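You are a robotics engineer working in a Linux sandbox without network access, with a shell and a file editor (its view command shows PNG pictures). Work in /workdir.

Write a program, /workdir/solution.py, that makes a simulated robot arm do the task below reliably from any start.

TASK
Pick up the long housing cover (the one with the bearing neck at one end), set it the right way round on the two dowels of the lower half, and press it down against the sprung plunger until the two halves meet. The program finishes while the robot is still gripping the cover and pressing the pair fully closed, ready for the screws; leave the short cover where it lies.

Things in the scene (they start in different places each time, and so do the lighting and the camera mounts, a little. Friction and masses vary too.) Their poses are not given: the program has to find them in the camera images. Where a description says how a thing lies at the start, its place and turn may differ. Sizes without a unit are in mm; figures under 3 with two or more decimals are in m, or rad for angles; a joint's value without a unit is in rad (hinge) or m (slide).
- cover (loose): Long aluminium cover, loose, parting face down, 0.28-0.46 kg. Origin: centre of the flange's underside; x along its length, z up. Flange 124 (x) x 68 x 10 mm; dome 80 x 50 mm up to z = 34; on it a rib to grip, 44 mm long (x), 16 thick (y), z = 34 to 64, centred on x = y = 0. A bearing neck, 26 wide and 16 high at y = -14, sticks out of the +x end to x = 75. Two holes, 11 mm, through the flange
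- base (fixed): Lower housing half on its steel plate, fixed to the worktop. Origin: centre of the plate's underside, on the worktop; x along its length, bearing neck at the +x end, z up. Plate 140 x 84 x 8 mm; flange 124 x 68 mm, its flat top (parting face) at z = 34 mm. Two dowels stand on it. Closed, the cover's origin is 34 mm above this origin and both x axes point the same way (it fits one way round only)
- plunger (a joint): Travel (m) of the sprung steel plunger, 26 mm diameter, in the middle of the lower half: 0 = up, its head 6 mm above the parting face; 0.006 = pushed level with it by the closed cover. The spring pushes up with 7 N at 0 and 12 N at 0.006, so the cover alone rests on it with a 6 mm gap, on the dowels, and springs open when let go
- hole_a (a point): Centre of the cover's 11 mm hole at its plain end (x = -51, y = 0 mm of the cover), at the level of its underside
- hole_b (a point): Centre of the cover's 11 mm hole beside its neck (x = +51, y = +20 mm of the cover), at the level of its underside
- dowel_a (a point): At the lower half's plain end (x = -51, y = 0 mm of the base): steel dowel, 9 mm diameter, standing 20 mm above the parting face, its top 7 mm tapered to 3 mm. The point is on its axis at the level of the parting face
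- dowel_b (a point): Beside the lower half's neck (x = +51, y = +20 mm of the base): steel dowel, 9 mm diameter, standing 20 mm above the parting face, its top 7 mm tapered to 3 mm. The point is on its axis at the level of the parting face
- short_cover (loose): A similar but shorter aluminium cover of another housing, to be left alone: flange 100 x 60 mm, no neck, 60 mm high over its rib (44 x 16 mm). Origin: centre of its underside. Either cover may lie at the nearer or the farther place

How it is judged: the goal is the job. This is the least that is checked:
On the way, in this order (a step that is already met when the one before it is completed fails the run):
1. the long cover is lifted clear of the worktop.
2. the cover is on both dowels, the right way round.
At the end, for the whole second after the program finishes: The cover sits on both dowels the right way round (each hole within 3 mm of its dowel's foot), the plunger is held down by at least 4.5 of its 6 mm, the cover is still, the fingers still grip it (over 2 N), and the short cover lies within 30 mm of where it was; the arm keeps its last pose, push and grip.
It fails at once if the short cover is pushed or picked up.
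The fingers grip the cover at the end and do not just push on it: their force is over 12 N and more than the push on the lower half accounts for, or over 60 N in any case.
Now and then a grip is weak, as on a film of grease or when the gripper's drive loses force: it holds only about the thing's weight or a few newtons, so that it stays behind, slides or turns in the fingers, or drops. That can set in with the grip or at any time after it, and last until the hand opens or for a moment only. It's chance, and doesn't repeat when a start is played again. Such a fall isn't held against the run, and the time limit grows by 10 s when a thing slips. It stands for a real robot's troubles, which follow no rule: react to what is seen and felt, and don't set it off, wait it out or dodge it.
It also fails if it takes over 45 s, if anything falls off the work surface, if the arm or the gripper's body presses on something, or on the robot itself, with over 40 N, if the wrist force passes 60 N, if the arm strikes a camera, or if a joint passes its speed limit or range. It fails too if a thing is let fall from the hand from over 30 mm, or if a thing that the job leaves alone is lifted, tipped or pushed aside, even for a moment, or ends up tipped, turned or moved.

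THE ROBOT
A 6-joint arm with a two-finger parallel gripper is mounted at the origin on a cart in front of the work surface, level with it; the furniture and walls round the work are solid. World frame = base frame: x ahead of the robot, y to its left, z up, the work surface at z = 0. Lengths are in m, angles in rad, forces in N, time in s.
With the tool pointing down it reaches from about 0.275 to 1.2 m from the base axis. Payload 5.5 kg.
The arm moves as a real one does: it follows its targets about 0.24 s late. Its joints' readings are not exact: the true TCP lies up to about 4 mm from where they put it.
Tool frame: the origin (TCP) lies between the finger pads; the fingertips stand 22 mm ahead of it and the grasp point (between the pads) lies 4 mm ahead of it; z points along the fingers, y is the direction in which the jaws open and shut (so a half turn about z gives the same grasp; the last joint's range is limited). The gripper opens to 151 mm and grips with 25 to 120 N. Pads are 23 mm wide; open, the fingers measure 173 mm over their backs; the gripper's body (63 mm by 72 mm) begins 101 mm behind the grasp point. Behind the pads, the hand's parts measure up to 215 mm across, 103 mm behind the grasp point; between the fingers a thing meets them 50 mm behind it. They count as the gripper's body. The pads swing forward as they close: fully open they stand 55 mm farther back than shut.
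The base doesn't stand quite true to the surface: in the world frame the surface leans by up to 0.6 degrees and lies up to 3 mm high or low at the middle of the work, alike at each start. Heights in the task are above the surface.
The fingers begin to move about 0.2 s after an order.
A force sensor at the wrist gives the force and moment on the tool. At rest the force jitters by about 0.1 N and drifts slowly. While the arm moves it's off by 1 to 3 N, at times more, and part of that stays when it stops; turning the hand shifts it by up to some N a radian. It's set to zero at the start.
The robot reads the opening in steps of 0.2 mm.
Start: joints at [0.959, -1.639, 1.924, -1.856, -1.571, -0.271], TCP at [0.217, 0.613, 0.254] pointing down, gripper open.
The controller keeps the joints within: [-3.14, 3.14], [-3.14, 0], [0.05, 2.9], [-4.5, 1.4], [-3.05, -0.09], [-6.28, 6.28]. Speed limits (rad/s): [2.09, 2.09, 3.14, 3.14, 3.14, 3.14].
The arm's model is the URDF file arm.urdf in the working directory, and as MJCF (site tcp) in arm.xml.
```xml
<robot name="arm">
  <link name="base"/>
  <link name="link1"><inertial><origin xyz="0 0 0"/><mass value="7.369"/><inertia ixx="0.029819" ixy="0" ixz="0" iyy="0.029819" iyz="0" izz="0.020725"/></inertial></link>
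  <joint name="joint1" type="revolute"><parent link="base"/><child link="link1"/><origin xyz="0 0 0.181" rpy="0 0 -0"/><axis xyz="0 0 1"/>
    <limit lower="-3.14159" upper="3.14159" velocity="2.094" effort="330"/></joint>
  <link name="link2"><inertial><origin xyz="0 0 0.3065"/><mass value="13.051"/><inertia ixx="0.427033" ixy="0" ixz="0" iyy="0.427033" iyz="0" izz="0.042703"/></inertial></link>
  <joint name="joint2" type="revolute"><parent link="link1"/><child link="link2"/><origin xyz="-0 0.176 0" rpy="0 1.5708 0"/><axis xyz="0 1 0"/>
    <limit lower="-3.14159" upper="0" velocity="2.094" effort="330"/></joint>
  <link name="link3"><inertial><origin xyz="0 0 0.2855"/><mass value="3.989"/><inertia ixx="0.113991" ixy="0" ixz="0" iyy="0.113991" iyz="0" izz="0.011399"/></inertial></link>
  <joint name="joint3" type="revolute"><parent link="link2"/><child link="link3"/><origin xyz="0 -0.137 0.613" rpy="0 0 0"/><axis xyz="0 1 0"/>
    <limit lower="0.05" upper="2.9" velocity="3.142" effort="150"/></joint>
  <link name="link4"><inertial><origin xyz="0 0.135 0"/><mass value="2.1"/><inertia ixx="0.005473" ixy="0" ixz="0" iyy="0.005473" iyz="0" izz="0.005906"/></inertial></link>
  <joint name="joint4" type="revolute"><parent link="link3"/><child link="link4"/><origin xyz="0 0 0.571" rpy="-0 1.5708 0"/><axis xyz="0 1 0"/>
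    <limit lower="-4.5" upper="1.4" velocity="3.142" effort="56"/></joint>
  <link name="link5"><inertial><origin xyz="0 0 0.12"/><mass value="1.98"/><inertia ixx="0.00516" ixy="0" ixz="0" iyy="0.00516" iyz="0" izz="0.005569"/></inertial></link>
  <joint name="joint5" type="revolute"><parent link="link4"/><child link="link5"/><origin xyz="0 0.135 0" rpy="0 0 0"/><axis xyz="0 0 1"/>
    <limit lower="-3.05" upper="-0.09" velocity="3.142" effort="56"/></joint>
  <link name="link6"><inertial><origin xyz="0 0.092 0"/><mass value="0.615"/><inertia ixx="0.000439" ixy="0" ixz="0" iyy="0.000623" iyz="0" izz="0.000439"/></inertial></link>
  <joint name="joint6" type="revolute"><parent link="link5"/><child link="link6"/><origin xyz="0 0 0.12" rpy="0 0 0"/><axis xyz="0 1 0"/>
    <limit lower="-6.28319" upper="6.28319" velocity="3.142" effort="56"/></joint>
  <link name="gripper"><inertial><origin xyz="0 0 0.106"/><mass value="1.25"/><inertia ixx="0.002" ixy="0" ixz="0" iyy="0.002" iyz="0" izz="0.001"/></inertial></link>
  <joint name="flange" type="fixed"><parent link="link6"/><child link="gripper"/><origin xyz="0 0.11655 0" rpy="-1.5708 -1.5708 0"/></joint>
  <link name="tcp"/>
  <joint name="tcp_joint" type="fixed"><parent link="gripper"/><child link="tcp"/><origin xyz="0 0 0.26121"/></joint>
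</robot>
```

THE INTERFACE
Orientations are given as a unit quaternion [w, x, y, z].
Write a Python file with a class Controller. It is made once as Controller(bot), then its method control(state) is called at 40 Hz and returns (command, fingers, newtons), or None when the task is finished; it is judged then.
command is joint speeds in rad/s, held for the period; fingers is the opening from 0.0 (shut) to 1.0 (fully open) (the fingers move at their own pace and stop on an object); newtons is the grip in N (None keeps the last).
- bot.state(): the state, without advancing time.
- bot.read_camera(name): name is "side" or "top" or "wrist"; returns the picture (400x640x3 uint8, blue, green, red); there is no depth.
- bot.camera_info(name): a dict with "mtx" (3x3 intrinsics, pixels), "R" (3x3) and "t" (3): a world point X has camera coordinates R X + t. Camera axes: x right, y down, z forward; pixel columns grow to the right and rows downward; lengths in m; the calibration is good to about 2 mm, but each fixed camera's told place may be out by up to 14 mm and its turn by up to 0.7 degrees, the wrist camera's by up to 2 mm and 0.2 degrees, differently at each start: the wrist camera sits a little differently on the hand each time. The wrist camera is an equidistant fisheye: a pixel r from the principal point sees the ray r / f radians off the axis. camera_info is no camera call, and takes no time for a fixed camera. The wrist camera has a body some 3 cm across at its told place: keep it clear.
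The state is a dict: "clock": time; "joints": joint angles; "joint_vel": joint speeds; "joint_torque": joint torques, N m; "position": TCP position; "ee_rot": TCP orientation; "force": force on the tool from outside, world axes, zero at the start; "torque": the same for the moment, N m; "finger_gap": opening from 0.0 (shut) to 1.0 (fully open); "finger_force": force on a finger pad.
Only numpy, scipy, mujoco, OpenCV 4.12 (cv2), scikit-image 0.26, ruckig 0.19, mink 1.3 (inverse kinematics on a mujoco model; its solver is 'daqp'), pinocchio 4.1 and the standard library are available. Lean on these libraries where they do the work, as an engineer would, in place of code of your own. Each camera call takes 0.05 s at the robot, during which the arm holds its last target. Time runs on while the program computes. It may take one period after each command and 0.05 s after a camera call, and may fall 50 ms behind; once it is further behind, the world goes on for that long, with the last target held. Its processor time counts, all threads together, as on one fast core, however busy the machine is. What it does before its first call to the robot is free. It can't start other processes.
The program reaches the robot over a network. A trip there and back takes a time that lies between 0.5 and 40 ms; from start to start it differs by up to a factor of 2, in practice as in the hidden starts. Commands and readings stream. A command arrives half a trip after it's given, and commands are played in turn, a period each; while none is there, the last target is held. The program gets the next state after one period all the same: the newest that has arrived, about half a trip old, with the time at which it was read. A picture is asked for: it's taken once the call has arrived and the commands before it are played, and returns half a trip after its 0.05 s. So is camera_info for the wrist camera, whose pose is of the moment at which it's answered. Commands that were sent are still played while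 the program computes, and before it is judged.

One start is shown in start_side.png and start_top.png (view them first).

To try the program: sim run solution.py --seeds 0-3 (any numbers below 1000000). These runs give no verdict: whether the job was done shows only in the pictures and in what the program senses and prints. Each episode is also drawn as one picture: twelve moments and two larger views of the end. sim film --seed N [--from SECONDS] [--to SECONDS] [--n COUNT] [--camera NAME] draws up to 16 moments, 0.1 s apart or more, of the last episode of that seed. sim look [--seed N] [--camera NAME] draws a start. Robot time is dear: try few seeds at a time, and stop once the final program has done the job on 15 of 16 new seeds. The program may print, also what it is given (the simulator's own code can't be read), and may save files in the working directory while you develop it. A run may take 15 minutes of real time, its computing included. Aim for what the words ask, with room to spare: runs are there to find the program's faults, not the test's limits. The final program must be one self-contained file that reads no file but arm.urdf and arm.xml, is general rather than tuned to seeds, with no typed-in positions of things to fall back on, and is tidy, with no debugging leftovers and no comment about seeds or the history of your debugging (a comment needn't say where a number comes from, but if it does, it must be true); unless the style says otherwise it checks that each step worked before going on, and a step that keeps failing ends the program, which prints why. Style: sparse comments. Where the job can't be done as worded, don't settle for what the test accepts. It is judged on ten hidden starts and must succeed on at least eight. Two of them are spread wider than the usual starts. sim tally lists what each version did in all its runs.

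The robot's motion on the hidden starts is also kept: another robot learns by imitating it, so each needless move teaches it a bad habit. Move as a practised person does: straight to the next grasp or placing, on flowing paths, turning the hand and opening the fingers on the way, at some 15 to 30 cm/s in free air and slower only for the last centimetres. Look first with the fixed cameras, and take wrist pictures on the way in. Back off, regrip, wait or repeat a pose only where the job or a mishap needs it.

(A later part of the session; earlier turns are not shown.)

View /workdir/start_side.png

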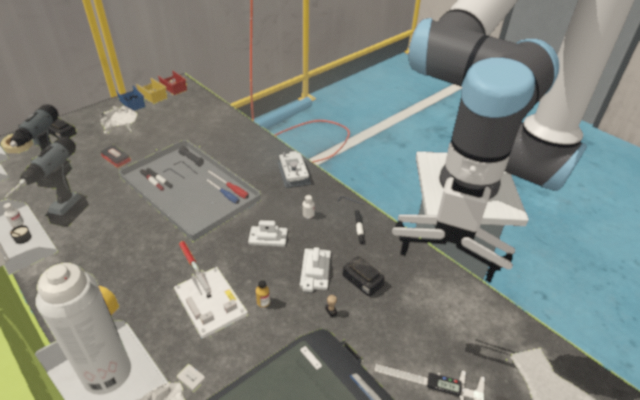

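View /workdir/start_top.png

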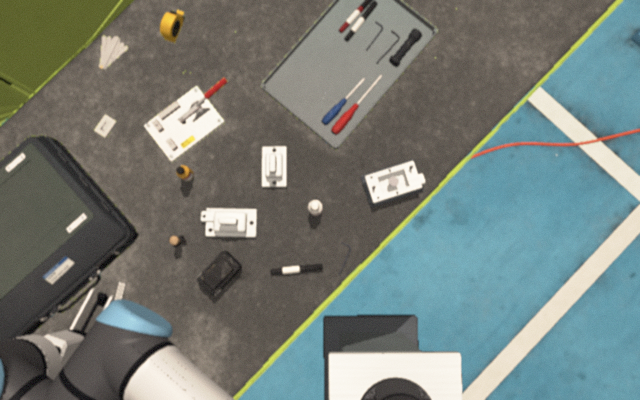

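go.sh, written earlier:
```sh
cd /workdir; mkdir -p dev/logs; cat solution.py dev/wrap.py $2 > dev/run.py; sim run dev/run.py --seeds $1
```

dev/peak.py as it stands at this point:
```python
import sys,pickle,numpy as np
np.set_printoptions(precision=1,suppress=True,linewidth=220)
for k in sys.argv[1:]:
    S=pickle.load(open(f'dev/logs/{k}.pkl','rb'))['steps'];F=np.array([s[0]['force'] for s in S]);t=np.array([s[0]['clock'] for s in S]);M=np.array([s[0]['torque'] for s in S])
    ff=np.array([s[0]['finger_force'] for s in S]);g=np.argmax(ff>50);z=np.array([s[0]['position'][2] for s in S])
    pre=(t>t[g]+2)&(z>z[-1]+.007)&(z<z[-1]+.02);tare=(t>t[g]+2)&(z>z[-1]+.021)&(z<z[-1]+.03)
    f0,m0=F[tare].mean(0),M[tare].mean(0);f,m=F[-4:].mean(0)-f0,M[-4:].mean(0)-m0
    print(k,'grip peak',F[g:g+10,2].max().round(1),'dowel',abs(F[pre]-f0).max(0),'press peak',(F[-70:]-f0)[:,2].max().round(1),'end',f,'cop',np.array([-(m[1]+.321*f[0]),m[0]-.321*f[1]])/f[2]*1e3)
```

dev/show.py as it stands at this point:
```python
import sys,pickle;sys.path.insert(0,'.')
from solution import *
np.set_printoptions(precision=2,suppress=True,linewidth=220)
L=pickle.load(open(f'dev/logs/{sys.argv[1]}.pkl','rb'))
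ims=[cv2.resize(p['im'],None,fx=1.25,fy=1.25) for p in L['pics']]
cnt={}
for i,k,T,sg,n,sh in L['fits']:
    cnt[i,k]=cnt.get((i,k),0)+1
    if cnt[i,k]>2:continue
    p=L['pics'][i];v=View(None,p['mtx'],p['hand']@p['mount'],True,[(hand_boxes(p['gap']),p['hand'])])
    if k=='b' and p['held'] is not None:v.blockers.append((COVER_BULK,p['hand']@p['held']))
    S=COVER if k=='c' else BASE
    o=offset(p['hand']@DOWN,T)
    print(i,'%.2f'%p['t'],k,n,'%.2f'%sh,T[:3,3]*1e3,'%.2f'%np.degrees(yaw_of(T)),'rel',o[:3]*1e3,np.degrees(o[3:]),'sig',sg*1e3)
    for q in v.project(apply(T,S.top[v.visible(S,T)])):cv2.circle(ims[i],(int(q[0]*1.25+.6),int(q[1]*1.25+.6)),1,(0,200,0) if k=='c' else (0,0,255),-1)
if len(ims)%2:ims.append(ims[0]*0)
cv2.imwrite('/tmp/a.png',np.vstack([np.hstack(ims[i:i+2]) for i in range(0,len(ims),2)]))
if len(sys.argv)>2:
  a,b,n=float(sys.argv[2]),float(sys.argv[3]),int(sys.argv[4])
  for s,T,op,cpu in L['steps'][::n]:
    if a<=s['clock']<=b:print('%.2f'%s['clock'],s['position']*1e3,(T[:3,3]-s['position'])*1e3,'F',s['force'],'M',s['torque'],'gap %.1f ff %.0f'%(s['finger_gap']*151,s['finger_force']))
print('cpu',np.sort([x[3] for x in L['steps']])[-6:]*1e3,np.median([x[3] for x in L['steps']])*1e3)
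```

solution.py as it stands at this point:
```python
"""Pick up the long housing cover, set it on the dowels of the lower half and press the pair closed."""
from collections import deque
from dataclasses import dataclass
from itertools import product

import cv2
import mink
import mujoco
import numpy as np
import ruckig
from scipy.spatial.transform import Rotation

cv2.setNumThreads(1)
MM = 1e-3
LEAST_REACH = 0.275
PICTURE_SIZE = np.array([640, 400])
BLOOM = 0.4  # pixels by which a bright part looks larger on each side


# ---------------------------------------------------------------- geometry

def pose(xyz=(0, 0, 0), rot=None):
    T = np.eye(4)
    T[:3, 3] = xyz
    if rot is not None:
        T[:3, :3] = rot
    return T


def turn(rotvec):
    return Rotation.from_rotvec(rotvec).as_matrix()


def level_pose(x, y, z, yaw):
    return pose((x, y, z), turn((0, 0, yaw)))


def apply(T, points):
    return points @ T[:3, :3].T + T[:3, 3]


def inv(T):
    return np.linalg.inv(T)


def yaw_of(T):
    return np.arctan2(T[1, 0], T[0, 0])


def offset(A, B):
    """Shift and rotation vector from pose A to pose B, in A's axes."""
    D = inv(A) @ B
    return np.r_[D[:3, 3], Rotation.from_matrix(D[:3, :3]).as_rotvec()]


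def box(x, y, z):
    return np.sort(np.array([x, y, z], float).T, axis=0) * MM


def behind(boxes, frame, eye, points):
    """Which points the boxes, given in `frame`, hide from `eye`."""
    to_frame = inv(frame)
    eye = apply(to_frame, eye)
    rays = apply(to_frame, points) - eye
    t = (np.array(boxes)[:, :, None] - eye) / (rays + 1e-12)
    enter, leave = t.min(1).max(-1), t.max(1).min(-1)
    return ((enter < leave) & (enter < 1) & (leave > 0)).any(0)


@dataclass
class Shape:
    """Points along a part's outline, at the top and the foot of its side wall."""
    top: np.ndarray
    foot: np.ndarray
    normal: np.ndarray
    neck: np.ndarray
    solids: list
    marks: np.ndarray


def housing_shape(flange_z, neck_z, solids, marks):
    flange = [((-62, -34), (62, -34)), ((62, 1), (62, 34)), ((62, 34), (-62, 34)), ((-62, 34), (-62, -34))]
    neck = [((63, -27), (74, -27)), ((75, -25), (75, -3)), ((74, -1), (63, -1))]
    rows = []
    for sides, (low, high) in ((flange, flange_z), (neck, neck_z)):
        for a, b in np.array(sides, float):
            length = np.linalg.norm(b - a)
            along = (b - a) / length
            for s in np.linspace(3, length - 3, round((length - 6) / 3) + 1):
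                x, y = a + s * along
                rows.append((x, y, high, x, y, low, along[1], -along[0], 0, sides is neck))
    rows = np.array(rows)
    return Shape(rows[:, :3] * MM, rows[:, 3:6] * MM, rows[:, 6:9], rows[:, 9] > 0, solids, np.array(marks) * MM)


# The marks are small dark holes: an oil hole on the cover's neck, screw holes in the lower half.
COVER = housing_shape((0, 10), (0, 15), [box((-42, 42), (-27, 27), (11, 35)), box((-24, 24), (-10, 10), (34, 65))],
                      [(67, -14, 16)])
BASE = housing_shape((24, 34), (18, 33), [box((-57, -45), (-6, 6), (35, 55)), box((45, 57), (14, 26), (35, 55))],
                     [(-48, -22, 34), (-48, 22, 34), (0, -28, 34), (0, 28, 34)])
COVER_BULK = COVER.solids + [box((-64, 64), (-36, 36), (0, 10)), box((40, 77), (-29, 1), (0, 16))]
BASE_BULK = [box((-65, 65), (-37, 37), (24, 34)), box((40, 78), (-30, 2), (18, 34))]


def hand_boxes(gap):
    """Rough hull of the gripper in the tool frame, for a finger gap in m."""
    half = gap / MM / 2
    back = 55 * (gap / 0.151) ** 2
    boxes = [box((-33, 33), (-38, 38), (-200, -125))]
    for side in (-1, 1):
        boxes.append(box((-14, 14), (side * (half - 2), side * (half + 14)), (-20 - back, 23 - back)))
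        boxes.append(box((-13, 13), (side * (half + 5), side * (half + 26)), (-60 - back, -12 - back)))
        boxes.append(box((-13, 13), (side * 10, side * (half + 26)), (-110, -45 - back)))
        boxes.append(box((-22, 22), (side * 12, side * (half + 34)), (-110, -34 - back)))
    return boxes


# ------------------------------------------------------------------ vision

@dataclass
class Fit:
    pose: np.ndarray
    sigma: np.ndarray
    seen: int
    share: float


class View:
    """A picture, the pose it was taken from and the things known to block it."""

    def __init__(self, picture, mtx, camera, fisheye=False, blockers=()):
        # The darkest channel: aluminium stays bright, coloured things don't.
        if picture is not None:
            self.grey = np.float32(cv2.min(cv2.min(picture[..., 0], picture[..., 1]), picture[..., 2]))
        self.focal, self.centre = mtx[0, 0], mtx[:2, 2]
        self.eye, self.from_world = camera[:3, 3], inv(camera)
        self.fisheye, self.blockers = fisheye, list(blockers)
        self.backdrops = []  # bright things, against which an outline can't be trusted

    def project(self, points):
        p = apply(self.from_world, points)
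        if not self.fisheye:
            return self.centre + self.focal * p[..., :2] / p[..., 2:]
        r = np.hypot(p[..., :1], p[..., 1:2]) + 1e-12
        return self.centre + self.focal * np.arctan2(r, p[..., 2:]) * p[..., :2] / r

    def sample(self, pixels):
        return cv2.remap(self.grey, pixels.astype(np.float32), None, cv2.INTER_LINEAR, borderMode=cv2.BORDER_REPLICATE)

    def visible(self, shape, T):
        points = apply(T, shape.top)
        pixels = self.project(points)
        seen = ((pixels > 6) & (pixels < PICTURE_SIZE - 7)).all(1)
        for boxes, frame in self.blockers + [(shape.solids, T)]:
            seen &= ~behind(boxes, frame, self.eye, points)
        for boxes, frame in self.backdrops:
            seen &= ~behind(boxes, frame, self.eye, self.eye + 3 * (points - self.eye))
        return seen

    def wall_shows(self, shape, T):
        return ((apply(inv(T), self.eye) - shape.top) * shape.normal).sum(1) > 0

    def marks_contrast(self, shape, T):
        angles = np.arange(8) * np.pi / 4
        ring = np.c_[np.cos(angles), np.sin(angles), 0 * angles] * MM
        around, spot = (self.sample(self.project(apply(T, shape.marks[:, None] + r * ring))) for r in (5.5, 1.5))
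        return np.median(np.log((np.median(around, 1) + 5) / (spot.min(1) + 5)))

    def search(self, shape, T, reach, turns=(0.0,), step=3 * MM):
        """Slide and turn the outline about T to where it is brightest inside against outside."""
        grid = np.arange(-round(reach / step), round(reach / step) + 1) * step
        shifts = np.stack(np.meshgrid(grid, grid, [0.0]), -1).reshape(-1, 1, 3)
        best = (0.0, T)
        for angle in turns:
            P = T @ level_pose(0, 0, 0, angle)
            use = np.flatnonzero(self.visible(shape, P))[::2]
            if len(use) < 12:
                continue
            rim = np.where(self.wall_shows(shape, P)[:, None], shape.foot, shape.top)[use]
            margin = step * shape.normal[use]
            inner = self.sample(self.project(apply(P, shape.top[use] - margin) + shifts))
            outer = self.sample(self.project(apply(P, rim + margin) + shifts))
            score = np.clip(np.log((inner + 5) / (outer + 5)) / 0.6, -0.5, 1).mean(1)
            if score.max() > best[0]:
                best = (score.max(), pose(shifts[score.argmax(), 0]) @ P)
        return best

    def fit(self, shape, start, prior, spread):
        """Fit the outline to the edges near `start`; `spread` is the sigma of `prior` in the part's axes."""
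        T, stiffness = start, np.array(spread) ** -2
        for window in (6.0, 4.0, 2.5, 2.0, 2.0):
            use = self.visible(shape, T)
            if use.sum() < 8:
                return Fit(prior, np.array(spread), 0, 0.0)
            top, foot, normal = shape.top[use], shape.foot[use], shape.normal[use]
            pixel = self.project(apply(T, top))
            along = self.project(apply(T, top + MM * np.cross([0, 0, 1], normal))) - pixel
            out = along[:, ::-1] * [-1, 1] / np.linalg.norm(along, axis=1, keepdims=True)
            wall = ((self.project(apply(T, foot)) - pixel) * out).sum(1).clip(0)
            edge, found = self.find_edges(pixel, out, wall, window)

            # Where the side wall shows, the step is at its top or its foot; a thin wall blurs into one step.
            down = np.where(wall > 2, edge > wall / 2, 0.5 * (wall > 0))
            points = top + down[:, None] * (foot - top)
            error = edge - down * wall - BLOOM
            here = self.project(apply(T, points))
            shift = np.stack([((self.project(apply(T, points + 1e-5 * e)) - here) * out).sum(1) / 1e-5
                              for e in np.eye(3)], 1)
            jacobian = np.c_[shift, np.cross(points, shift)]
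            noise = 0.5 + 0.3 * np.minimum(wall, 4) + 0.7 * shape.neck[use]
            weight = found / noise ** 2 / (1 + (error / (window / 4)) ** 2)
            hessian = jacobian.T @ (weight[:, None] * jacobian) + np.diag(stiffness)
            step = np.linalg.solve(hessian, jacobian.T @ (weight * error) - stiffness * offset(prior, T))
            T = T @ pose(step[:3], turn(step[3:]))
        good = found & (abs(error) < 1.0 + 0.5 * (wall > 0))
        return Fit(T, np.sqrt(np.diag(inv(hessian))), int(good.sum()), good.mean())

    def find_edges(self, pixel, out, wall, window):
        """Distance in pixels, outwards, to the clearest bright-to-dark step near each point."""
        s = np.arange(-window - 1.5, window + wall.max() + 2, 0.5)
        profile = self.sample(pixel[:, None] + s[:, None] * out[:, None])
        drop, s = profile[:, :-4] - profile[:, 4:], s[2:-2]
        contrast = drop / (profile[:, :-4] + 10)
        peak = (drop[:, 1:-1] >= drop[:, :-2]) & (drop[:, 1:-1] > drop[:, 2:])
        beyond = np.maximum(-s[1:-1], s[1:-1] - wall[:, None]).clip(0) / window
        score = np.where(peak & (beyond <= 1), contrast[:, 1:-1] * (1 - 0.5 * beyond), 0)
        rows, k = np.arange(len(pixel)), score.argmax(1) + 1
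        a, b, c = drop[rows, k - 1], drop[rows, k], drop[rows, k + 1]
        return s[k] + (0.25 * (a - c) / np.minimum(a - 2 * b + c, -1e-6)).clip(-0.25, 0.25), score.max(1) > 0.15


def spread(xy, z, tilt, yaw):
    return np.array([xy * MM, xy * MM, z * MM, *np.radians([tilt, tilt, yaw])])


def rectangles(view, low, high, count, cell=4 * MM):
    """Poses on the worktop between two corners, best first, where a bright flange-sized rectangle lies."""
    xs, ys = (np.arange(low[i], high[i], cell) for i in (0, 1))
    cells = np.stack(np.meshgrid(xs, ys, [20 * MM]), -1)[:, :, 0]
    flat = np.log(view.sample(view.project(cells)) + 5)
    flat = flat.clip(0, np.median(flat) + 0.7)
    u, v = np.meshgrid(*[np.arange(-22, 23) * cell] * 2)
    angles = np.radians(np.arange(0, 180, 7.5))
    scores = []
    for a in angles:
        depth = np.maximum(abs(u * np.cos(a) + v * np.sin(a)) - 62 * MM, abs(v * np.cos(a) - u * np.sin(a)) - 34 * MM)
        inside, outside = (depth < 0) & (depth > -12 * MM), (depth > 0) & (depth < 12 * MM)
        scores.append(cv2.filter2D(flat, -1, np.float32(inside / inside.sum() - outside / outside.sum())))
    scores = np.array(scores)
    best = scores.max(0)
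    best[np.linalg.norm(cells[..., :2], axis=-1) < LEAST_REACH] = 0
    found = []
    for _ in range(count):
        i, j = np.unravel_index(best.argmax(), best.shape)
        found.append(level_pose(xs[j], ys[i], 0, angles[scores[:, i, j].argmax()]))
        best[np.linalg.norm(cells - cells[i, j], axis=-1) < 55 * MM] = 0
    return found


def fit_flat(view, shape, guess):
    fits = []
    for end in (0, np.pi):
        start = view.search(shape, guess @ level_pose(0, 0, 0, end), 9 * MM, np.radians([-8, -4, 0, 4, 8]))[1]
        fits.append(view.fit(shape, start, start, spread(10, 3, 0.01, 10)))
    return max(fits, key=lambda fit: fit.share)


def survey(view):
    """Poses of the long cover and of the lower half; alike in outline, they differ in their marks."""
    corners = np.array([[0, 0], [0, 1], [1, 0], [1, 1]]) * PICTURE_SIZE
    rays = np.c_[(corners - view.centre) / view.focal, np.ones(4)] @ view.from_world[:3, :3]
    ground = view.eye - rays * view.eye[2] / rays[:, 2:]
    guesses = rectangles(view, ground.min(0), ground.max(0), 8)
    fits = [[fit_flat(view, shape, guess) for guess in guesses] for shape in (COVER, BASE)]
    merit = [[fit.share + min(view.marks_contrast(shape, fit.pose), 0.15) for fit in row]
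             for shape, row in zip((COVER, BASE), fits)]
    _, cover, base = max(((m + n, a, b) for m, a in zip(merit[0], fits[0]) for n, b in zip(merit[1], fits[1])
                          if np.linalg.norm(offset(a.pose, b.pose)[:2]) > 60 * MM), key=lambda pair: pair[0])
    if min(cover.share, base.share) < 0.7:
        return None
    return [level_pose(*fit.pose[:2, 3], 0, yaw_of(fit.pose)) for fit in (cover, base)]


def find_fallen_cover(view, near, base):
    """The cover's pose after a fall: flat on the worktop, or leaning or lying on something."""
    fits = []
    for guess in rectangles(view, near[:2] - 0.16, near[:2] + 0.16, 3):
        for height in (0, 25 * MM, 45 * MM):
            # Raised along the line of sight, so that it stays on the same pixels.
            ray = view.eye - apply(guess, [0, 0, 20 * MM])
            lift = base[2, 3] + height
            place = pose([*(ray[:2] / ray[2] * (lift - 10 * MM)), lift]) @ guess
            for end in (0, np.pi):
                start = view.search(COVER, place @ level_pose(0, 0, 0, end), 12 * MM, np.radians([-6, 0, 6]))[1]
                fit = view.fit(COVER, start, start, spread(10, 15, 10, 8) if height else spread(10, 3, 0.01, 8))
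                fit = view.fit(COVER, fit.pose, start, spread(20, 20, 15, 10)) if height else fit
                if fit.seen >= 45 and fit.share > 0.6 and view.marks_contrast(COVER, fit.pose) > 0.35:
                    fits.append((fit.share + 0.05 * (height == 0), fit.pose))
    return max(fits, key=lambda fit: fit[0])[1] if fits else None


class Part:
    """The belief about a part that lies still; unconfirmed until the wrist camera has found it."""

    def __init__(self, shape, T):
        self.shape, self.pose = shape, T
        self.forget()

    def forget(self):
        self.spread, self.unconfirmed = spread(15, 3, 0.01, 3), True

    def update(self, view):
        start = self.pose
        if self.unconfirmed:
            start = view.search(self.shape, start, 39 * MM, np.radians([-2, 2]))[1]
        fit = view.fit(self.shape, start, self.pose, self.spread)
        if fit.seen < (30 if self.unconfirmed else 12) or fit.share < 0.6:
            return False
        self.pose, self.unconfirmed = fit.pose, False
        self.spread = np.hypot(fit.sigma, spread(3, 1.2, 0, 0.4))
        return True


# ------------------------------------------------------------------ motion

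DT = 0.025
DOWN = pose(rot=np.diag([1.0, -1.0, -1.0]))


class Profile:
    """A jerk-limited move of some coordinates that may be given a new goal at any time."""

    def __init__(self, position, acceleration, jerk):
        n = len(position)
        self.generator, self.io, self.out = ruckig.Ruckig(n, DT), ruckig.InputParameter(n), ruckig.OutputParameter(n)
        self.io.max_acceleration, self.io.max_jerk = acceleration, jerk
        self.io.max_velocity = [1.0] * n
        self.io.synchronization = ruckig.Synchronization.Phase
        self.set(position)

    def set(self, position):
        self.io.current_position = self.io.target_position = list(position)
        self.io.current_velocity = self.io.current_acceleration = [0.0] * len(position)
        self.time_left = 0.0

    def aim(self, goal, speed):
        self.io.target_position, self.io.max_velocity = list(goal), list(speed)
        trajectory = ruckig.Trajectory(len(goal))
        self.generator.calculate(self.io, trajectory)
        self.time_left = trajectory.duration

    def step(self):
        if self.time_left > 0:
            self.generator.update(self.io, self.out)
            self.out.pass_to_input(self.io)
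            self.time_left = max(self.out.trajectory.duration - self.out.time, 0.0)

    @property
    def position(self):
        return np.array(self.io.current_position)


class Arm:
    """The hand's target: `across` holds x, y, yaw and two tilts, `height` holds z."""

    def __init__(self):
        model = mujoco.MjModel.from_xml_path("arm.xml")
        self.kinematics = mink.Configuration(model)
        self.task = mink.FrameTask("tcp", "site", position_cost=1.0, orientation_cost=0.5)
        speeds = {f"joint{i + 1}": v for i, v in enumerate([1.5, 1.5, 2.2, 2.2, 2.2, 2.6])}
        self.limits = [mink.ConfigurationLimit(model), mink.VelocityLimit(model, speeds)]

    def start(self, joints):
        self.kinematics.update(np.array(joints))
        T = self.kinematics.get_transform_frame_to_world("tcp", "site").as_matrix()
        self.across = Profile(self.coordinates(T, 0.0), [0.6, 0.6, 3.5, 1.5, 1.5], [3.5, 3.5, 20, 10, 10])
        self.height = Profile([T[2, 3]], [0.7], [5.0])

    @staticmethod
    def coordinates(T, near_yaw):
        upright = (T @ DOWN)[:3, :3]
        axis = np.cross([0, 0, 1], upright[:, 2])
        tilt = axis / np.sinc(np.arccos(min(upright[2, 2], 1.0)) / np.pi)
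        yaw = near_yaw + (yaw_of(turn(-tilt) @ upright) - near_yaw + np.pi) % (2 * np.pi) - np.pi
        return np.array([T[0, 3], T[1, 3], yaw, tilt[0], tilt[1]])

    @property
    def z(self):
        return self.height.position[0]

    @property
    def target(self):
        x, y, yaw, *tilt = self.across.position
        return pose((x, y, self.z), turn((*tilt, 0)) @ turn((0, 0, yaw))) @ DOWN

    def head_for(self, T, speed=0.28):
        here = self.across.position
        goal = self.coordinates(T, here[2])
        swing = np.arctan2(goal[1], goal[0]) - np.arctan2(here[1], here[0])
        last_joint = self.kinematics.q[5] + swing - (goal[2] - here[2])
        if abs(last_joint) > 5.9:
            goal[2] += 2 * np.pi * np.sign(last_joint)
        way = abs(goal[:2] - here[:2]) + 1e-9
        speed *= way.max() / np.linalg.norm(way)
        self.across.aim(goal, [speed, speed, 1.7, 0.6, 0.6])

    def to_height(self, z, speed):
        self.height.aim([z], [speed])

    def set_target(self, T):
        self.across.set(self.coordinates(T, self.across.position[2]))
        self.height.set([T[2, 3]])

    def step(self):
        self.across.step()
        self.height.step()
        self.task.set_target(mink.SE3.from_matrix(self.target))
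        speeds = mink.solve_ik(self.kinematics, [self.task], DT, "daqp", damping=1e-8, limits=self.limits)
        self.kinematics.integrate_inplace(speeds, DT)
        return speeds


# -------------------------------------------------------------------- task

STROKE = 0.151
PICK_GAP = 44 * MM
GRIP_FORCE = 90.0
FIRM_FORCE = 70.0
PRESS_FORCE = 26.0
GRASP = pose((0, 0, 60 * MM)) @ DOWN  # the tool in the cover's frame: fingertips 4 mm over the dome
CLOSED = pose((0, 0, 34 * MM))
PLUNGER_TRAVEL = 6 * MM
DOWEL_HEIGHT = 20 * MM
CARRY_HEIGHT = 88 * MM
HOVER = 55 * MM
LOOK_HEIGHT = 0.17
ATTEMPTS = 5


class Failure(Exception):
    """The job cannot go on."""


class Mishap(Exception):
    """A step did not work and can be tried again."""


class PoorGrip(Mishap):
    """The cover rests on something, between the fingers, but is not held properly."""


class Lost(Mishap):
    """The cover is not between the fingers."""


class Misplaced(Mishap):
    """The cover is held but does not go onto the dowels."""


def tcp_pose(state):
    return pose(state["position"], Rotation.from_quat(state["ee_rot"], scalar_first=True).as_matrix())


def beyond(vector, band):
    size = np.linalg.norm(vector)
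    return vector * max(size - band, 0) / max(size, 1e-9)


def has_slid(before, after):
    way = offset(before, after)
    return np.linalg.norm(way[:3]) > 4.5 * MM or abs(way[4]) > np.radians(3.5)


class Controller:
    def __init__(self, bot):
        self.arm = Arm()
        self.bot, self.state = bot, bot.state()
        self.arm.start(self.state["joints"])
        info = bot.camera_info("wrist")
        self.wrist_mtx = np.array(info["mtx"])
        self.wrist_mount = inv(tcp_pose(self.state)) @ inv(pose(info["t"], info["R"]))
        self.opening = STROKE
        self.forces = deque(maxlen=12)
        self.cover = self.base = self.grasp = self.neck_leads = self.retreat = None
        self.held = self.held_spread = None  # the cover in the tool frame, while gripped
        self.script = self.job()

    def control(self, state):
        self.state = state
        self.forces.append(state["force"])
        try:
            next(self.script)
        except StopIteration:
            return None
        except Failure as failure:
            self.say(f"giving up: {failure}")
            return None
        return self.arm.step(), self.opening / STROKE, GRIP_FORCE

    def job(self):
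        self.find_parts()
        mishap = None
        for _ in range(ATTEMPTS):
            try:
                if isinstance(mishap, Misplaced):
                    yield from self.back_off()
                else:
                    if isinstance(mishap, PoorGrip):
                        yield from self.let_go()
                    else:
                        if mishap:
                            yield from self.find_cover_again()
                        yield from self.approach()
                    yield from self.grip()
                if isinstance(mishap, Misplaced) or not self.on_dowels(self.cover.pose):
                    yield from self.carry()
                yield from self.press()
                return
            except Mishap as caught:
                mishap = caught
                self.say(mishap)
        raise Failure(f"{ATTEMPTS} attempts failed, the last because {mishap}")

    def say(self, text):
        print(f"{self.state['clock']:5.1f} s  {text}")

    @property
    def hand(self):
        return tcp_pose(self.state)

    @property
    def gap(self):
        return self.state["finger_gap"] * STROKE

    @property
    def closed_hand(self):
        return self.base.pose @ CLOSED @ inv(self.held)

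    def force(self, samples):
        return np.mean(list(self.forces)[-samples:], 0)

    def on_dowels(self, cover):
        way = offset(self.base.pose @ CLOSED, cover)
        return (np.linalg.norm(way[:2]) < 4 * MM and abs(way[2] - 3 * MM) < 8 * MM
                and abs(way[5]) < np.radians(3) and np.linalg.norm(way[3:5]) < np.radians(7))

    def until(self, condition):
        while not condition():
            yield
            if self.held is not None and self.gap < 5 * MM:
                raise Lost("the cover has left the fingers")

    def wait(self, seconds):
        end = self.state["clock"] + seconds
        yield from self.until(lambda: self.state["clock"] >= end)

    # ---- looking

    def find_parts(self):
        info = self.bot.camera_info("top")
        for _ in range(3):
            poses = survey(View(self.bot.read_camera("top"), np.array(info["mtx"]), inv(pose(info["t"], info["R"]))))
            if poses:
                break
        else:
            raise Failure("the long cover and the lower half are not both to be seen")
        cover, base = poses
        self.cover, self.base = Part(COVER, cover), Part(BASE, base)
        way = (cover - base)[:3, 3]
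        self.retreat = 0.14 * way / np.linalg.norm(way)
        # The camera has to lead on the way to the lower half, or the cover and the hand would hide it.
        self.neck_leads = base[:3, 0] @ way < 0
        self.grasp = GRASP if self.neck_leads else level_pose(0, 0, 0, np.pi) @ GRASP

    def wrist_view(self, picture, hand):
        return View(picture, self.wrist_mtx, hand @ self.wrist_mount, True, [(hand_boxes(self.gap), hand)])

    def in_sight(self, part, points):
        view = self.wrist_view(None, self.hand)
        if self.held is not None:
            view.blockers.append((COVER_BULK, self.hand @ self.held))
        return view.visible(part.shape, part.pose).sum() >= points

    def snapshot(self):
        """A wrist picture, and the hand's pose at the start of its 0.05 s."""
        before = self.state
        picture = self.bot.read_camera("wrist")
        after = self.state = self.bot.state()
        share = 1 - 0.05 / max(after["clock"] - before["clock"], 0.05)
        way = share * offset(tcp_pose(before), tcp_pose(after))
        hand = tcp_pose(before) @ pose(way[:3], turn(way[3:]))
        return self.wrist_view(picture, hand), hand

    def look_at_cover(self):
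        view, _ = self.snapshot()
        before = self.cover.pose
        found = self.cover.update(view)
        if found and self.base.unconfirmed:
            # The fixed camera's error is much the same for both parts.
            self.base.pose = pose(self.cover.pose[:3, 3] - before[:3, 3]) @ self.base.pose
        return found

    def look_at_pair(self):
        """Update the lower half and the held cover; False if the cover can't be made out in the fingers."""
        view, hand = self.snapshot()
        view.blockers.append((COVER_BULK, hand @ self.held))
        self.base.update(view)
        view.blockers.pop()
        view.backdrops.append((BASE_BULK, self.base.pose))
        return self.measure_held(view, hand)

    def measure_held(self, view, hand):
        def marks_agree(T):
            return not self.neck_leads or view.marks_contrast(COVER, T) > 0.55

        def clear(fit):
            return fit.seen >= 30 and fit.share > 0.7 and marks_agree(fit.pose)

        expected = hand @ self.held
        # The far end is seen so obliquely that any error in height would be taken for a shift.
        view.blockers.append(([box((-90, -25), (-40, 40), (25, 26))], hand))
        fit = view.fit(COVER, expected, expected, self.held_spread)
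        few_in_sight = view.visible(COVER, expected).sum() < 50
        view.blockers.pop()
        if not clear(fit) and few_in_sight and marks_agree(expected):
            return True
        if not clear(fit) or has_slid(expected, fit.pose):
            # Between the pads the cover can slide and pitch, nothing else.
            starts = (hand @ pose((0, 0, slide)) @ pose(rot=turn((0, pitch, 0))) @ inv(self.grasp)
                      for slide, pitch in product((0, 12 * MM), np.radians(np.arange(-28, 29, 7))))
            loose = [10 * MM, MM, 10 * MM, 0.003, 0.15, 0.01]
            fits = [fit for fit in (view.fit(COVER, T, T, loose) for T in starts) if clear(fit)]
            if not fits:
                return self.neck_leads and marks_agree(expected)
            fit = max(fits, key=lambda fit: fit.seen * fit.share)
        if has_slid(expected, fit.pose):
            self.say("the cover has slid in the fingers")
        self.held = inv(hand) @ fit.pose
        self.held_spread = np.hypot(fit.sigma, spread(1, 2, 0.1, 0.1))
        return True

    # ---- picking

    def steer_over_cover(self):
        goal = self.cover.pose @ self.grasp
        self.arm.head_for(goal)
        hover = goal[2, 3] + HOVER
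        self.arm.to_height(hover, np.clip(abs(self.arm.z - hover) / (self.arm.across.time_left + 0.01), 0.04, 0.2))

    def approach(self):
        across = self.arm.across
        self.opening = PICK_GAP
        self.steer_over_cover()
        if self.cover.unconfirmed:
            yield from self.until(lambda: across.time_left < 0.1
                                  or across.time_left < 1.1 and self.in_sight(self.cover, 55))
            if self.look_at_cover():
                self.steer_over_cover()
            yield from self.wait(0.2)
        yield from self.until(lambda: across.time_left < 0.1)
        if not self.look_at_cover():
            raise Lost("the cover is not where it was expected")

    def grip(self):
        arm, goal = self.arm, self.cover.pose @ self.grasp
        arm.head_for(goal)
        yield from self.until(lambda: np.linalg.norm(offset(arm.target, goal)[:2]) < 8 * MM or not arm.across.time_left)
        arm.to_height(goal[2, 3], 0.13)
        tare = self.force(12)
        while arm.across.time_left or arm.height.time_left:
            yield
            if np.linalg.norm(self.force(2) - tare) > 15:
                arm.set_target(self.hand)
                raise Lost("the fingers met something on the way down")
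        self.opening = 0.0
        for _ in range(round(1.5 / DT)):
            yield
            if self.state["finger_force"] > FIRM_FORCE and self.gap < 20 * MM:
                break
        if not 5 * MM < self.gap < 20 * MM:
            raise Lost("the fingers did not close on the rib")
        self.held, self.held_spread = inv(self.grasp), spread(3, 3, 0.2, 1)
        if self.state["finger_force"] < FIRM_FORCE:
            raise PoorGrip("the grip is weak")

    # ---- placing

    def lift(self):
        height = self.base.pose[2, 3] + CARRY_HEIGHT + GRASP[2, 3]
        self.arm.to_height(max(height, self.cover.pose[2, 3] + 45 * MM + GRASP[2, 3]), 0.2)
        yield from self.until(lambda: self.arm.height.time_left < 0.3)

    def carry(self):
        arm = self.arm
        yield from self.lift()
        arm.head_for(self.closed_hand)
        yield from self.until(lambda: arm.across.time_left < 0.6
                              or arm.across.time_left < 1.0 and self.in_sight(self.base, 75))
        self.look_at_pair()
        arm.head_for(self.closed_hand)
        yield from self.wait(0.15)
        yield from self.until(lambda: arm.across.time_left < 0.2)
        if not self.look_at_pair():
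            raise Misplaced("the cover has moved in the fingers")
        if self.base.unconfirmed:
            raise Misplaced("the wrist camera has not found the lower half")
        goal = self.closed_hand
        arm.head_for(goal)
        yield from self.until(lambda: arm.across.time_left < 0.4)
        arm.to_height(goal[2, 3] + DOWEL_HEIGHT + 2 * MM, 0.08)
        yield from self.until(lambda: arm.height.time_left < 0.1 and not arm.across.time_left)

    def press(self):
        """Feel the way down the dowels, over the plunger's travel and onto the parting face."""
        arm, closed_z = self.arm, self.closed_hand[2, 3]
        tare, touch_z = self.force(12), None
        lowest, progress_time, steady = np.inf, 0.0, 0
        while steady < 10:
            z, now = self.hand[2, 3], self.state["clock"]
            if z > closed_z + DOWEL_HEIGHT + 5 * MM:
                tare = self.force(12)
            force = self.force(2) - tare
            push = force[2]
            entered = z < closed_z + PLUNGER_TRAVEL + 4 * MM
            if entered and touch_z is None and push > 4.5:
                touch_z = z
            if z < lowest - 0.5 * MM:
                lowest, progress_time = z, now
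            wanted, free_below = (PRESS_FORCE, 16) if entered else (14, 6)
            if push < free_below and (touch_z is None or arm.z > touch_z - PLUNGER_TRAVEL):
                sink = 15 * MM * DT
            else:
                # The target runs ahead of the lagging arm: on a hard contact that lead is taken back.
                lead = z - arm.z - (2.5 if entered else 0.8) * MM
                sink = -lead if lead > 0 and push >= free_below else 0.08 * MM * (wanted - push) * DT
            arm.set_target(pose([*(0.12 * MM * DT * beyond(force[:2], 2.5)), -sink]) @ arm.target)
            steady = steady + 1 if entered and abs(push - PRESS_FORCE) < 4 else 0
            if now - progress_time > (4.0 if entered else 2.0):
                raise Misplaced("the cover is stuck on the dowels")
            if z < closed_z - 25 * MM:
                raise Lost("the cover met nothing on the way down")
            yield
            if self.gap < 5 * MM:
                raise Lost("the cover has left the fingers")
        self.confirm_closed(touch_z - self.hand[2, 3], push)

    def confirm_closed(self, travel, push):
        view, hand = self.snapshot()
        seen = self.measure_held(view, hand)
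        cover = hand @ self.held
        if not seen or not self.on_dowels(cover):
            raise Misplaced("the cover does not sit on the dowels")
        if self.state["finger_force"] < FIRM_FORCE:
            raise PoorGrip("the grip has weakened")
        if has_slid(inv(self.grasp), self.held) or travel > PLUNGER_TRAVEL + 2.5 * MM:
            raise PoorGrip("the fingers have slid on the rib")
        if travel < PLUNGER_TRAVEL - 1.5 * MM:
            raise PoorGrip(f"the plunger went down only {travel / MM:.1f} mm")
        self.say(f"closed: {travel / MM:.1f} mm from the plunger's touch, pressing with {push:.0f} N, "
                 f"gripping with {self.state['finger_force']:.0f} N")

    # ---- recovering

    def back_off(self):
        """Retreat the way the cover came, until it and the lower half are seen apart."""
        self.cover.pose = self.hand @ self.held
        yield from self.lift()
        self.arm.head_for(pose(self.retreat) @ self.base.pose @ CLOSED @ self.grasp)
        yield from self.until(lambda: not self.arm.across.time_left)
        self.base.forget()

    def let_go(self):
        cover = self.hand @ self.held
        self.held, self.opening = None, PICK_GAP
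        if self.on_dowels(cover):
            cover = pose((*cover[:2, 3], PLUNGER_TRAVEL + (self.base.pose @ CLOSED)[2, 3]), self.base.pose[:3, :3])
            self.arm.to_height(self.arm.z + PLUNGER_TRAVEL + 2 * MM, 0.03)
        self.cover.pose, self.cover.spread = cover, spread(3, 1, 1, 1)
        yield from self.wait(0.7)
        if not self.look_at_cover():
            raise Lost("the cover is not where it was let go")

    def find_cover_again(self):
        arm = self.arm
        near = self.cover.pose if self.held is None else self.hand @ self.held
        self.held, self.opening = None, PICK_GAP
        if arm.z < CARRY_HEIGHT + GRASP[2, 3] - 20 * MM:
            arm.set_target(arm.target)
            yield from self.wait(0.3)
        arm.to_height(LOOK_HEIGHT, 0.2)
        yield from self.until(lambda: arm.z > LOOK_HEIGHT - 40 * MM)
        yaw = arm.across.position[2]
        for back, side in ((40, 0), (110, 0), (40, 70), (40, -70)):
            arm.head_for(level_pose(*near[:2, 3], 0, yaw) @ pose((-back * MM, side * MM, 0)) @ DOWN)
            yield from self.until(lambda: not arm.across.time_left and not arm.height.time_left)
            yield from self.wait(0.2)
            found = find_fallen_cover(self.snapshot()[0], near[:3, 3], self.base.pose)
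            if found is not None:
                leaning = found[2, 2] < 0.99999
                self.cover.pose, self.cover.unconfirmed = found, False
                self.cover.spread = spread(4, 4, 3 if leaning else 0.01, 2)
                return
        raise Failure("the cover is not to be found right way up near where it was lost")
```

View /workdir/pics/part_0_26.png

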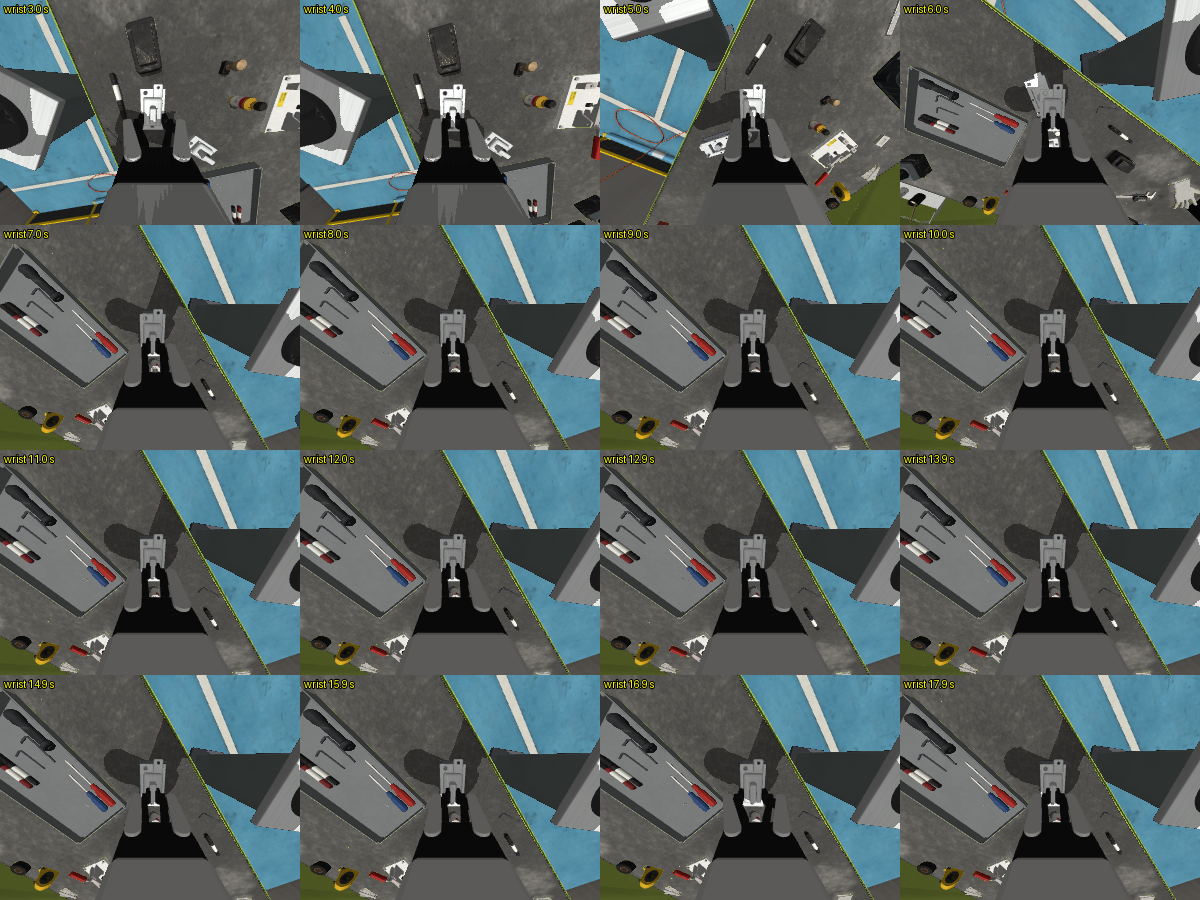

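```bash
cd /workdir; python - <<'E'
s=open('solution.py').read()
def rep(a,b):
    global s
    assert s.count(a)==1,(a,s.count(a));s=s.replace(a,b)
rep("0.5 + 0.3 * np.minimum(wall, 4) +","0.5 + 0.3 * np.minimum(wall, 2) + 2.5 * (wall > 2) +")
a=s.index("class Part:");b=s.index("# ------------------------------------------------------------------ motion")
s=s[:a]+'''class Part:
    """The belief about a part that lies still; unconfirmed until the wrist camera has found it."""

    def __init__(self, shape, T, height_spread):
        self.shape, self.pose = shape, T
        self.spread, self.unconfirmed = spread(15, height_spread, 0.01, 3), True

    def update(self, view):
        reach, turns = (39 * MM, np.radians([-2, 2])) if self.unconfirmed else (9 * MM, [0.0])
        starts = [self.pose, view.search(self.shape, self.pose, reach, turns)[1]]
        fit = max((view.fit(self.shape, start, self.pose, self.spread) for start in starts), key=lambda fit: fit.seen)
        if fit.seen < (30 if self.unconfirmed else 15) or fit.share < 0.7:
            return False
        self.pose, self.unconfirmed = fit.pose, False
        self.spread = np.hypot(fit.sigma, spread(4, 1.5, 0, 0.5))
        return True


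'''+s[b:]
rep("Part(COVER, cover), Part(BASE, base)","Part(COVER, cover, 3), Part(BASE, base, 1.2)")
rep('''        """Update the lower half and the held cover; False if the cover can't be made out in the fingers."""
''','''        """Update the lower half and the held cover; returns what could not be made out, if anything."""
''')
rep("        self.base.update(view)\n","        base_found = self.base.update(view)\n")
rep("        return self.measure_held(view, hand)\n",'''        if not self.measure_held(view, hand):
            return "the cover in the fingers"
        return None if base_found else "the lower half"
''')
rep('''        if not self.look_at_pair():
            raise Misplaced("the cover has moved in the fingers")
        if self.base.unconfirmed:
            raise Misplaced("the wrist camera has not found the lower half")
''','''        missing = self.look_at_pair()
        if missing:
            raise Misplaced(f"the wrist camera can't make out {missing}")
''')
rep("time_left < 1.0 and self.in_sight(self.base, 75)","time_left < 0.85 and self.in_sight(self.base, 75)")
rep("        self.base.forget()\n","        self.base.unconfirmed = True\n")
rep("DOWEL_HEIGHT + 2 * MM, 0.08","DOWEL_HEIGHT + 3 * MM, 0.08")
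rep("np.linalg.norm(way[:3]) > 4.5 * MM or","np.hypot(way[0], way[2]) > 5 * MM or")
rep('''                if isinstance(mishap, Misplaced) or not self.on_dowels(self.cover.pose):
                    yield from self.carry()
''','''                if isinstance(mishap, Misplaced) or not self.on_dowels(self.cover.pose):
                    yield from self.carry()
                else:
                    yield from self.clear_plunger()
''')
a=s.index("    def press(self)");b=s.index("    # ---- recovering")
s=s[:a]+'''    def press(self):
        """Feel the way down the dowels, over the plunger's travel and onto the parting face."""
        arm, closed_z = self.arm, self.closed_hand[2, 3]
        tare, touch_z = np.median(self.forces, 0), None
        lowest, progress_time, steady = np.inf, 0.0, 0
        while steady < 10:
            z, now = self.hand[2, 3], self.state["clock"]
            force = self.force(2) - tare
            push = force[2]
            entered = z < closed_z + PLUNGER_TRAVEL + 5 * MM
            if not entered or push < 3:
                touch_z = None
            elif touch_z is None and push > 4.5:
                touch_z = z
            if z < lowest - 0.5 * MM:
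                lowest, progress_time = z, now

            # The target leads the lagging arm, and on a hard contact that lead turns into force.
            lead = z - arm.z
            wanted, hard = (PRESS_FORCE, 16) if entered else (14, 6)
            sink = 0.08 * MM * (wanted - push) * DT
            if push > hard:
                sink = min(sink, (2.5 if entered else 0.8) * MM - lead)
            elif touch_z is None or arm.z > touch_z - PLUNGER_TRAVEL:
                sink = SINK_SPEED * DT
            else:
                sink = max(sink, min(1.1 * MM - lead, SINK_SPEED * DT))
            arm.set_target(pose([*(0.12 * MM * DT * beyond(force[:2], 2.5)), -sink]) @ arm.target)

            steady = steady + 1 if touch_z is not None and abs(push - PRESS_FORCE) < 4 else 0
            if now - progress_time > (4.0 if entered else 1.5):
                raise Misplaced("the cover is stuck on the dowels")
            if z < closed_z - 30 * MM:
                raise Lost("the cover met nothing on the way down")
            yield
            self.check_holding()
        self.confirm_closed(touch_z - self.hand[2, 3], push)

    def confirm_closed(self, travel, push):
        view, hand = self.snapshot()
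        before = self.held
        if not self.measure_held(view, hand) or not self.on_dowels(hand @ self.held):
            raise Misplaced("the cover does not sit on the dowels")
        if self.state["finger_force"] < FIRM_FORCE:
            raise PoorGrip("the grip has weakened")
        if has_slid(before, self.held) or travel > PLUNGER_TRAVEL + 2.5 * MM:
            raise PoorGrip("the fingers have slid on the rib")
        if travel < PLUNGER_TRAVEL - 1.5 * MM:
            raise PoorGrip(f"the plunger went down only {travel / MM:.1f} mm")
        self.say(f"closed: {travel / MM:.1f} mm from the plunger's touch, pressing with {push:.0f} N, "
                 f"gripping with {self.state['finger_force']:.0f} N")

'''+s[b:]
rep('''            yield
            if self.held is not None and self.gap < 5 * MM:
                raise Lost("the cover has left the fingers")
''','''            yield
            self.check_holding()
''')
rep('''    def until(self''','''    def check_holding(self):
        if self.held is not None and self.gap < 5 * MM:
            raise Lost("the cover has left the fingers")

    def until(self''')
rep("PRESS_FORCE = 26.0\n","PRESS_FORCE = 26.0\nSINK_SPEED = 15 * MM\n")
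rep("deque(maxlen=12)","deque(maxlen=16)")
rep('''    def let_go(self)''','''    def clear_plunger(self):
        """Take the cover's weight, so that the plunger's touch is felt afresh."""
        self.arm.to_height(self.arm.z + 4 * MM, 0.03)
        yield from self.wait(0.9)

    def let_go(self)''')
open('solution.py','w').write(s)
E
cat > dev/wrap.py <<'E'


import pickle, os, time
_C = Controller
_fit = View.fit
_k = len(os.listdir('dev/logs'))
while True:
    try: _out = open(f'dev/logs/{_k}.pkl', 'xb'); break
    except FileExistsError: _k += 1
print('log', _k)
_n = [0]
def _put(*x): pickle.dump(x, _out); _out.flush()
def _f(self, shape, start, prior, sp):
    r = _fit(self, shape, start, prior, sp)
    if self.fisheye:
        _put('fits', (_n[0]-1, 'c' if shape is COVER else 'b', r.pose, r.sigma, r.seen, r.share))
    return r
View.fit = _f
class Controller(_C):
    def wrist_view(self, picture, hand):
        if picture is not None:
            _n[0] += 1
            _put('pics', dict(im=picture, hand=hand, t=self.state['clock'], gap=self.gap, mount=self.wrist_mount, mtx=self.wrist_mtx, held=self.held, base=self.base.pose))
        return super().wrist_view(picture, hand)
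    def control(self, state):
        t = time.process_time()
        try:
            r = super().control(state)
            if r: r = _inject(self, r)
        except Exception:
            import traceback; print(traceback.format_exc()); r = None
        _put('steps', (state, self.arm.target, self.opening, time.process_time()-t))
        return r
def _inject(self, r): return r
E
cat > dev/ld.py <<'E'
import pickle
def load(k):
    f=open(f'dev/logs/{k}.pkl','rb');x=pickle.load(f)
    if isinstance(x,dict):return x
    L=dict(steps=[],pics=[],fits=[])
    try:
        while True:L[x[0]].append(x[1]);x=pickle.load(f)
    except Exception:return L
E
sed -i "s|pickle.load(open(f'dev/logs/{sys.argv\[1\]}.pkl','rb'))|__import__('ld').load(sys.argv[1])|; s|pickle.load(open(f'dev/logs/{k}.pkl','rb'))|__import__('ld').load(k)|" dev/show.py dev/peak.py dev/t_held.py
cat > dev/t_base.py <<'E'
import sys;sys.path.insert(0,'.')
from solution import *
from ld import load
np.set_printoptions(precision=1,suppress=True,linewidth=250)
rng=np.random.default_rng(0)
for k in map(int,sys.argv[1:]):
  L=load(k);B={i:T for i,kk,T,*_ in L['fits'] if kk=='b'};C={i:T for i,kk,T,*_ in L['fits'] if kk=='c'}
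  T=B[max(B)];o=[]
  g=level_pose(*(T[:2,3]+rng.normal(0,.006,2)),C[1][2,3],yaw_of(T)+rng.normal(0,.015));P=Part(BASE,g,1.2)
  for i in (2,3):
    p=L['pics'][i];v=View(p['im'],p['mtx'],p['hand']@p['mount'],True,[(hand_boxes(p['gap']),p['hand']),(COVER_BULK,p['hand']@inv(GRASP))])
    ok=P.update(v);o+=[ok,P.pose[:3,3]*1e3,'%.1f'%np.degrees(yaw_of(P.pose))]
  E=C[max(C)];print(k,*o,'end',E[:3,3]*1e3-[0,0,34],'%.1f'%np.degrees(yaw_of(E)))
E
python dev/t_base.py 0 1 2 3 4 5 6 7 8 9;  bash dev/go.sh 26; bash dev/go.sh 24
```

```text
0 True [524.7  57.6   1.4] -105.8 True [523.2  57.7   1.2] -105.9 end [523.1  56.6   3.5] -106.0
1 True [650.3   0.1   2.1] -103.6 True [650.5  -1.    1.9] -103.5 end [651.1  -1.9   5.2] -103.5
2 True [581.1 137.2   0.5] -88.7 True [581.1 135.6   0.5] -88.7 end [581.7 134.4   1.8] -88.7
3 True [598.3  38.   -0.7] -84.1 True [595.1  38.4  -0.3] -84.3 end [594.8  38.2   0.9] -84.1
4 True [615.1 -13.6   2.1] -102.8 True [617.  -12.9   3.5] -102.7 end [622.1   0.7  65.7] -103.2
5 True [610.6  -4.4   0.8] -93.8 True [609.1  -1.3   2.1] -94.0 end [609.2  -1.4   2.2] -94.0
6 True [614.7 -14.7   2.1] -102.8 True [616.9 -12.8   3.6] -102.7 end [617.7 -14.    6. ] -102.8
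7 True [616.9 -12.1  -1. ] -89.1 True [616.2 -10.2   1.1] -89.2 end [616.7 -10.2   2.4] -89.3
8 True [461.5 145.4  -1.3] -95.6 True [461.7 147.3  -1.2] -95.6 end [463.1 147.    1.7] -95.6
9 True [632.2  -2.   -0. ] -105.5 True [631.4  -2.7   2. ] -105.6 end [631.9  -3.6   3.2] -105.7
seed 26: ran (11.0 s, 0.39 s of it while the program computed)
  peaks (forces smoothed over 0.04 s; joint_speed as a share of its limit): {'wrist_N': 31.91, 'joint_speed': 0.64}
  printed:
    log 10
      9.7 s  closed: 5.9 mm from the plunger's touch, pressing with 25 N, gripping with 97 N
seed 26 drawn, picture: /workdir/pics/film_14_26.png
1 run
seed 24: ran (10.48 s, 0.2 s of it while the program computed)
  peaks (forces smoothed over 0.04 s; joint_speed as a share of its limit): {'wrist_N': 22.64, 'joint_speed': 0.67}
  printed:
    log 11
      9.2 s  closed: 5.9 mm from the plunger's touch, pressing with 24 N, gripping with 96 N
seed 24 drawn, picture: /workdir/pics/film_15_24.png
1 run
```

```bash
cd /workdir; python - <<'E'
s=open('solution.py').read()
def rep(a,b):
    global s
    assert s.count(a)==1,(a,s.count(a));s=s.replace(a,b)
rep('''        if arm.z < CARRY_HEIGHT + GRASP[2, 3] - 20 * MM:
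            arm.set_target(arm.target)
            yield from self.wait(0.3)
''','''        if 5 * MM < self.gap < PICK_GAP - 5 * MM:
            yield from self.wait(0.3)
''')
rep('''                leaning = found[2, 2] < 0.99999
                self.cover.pose, self.cover.unconfirmed = found, False
''','''                leaning = found[2, 2] < np.cos(np.radians(4))
                self.cover.pose = found if leaning else level_pose(*found[:3, 3], yaw_of(found))
                self.cover.unconfirmed = False
''')
open('solution.py','w').write(s)
E
cat > dev/inj.py <<'E'

_st = dict(on=False, done=False, n=0)
def _inject(self, r):
    v, f, n = r
    if _st['done']: return r
    if not _st['on'] and self.held is not None:
        d = np.linalg.norm((self.base.pose - self.hand)[:2, 3]); h = self.hand[2, 3] - self.closed_hand[2, 3]
        _st['on'] = dict(A=True, B=d < .2 and h > .045, C=d < .01 and h < .012, D=d < .01 and h < .04, E=d < .25 and h > .03)[MODE]
        if _st['on']: self.say('inject')
    if _st['on']:
        _st['n'] += 1
        if self.opening > 0 or _st['n'] > dict(A=26, B=8, C=9999, D=8, E=5)[MODE]:
            _st['done'] = True; return r
        return v, dict(A=19, B=19, C=15.8, D=19, E=16.5)[MODE] / 151, n
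    return r
E
i=29; for m in A B C D E; do (cat dev/inj.py; echo "MODE='$m'") > dev/inj_m.py; echo == $m; bash dev/go.sh $i dev/inj_m.py; i=$((i+1)); done
```

```text
== A
seed 29: ran (15.85 s, 0.43 s of it while the program computed)
  peaks (forces smoothed over 0.04 s; joint_speed as a share of its limit): {'wrist_N': 30.38, 'joint_speed': 0.57}
  printed:
    log 12
      3.9 s  inject
      4.9 s  the cover has left the fingers
     14.6 s  closed: 5.9 mm from the plunger's touch, pressing with 26 N, gripping with 98 N
seed 29 drawn, picture: /workdir/pics/film_16_29.png
1 run
== B
seed 30: ran (16.5 s, 0.36 s of it while the program computed)
  peaks (forces smoothed over 0.04 s; joint_speed as a share of its limit): {'wrist_N': 23.03, 'joint_speed': 0.48}
  printed:
    log 13
      4.9 s  inject
      5.4 s  the cover has left the fingers
     15.2 s  closed: 5.8 mm from the plunger's touch, pressing with 25 N, gripping with 97 N
seed 30 drawn, picture: /workdir/pics/film_17_30.png
1 run
== C
seed 31: ran (19.2 s, 0.28 s of it while the program computed)
  peaks (forces smoothed over 0.04 s; joint_speed as a share of its limit): {'wrist_N': 22.09, 'joint_speed': 0.59}
  printed:
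    log 14
      8.1 s  inject
     13.8 s  the cover has slid in the fingers
     13.8 s  the grip has weakened
     17.9 s  closed: 5.9 mm from the plunger's touch, pressing with 25 N, gripping with 97 N
seed 31 drawn, picture: /workdir/pics/film_18_31.png
1 run
== D
seed 32: ran (13.34 s, 0.36 s of it while the program computed)
  peaks (forces smoothed over 0.04 s; joint_speed as a share of its limit): {'wrist_N': 31.5, 'joint_speed': 0.68}
  printed:
    log 15
      5.8 s  inject
      6.3 s  the cover has left the fingers
     12.0 s  closed: 5.8 mm from the plunger's touch, pressing with 24 N, gripping with 97 N
seed 32 drawn, picture: /workdir/pics/film_19_32.png
1 run
== E
seed 33: ran (14.95 s, 0.33 s of it while the program computed)
  peaks (forces smoothed over 0.04 s; joint_speed as a share of its limit): {'wrist_N': 27.32, 'joint_speed': 0.42}
  printed:
    log 16
      4.7 s  inject
      5.1 s  the cover has left the fingers
     13.7 s  closed: 5.7 mm from the plunger's touch, pressing with 27 N, gripping with 97 N
seed 33 drawn, picture: /workdir/pics/film_20_33.png
1 run
```

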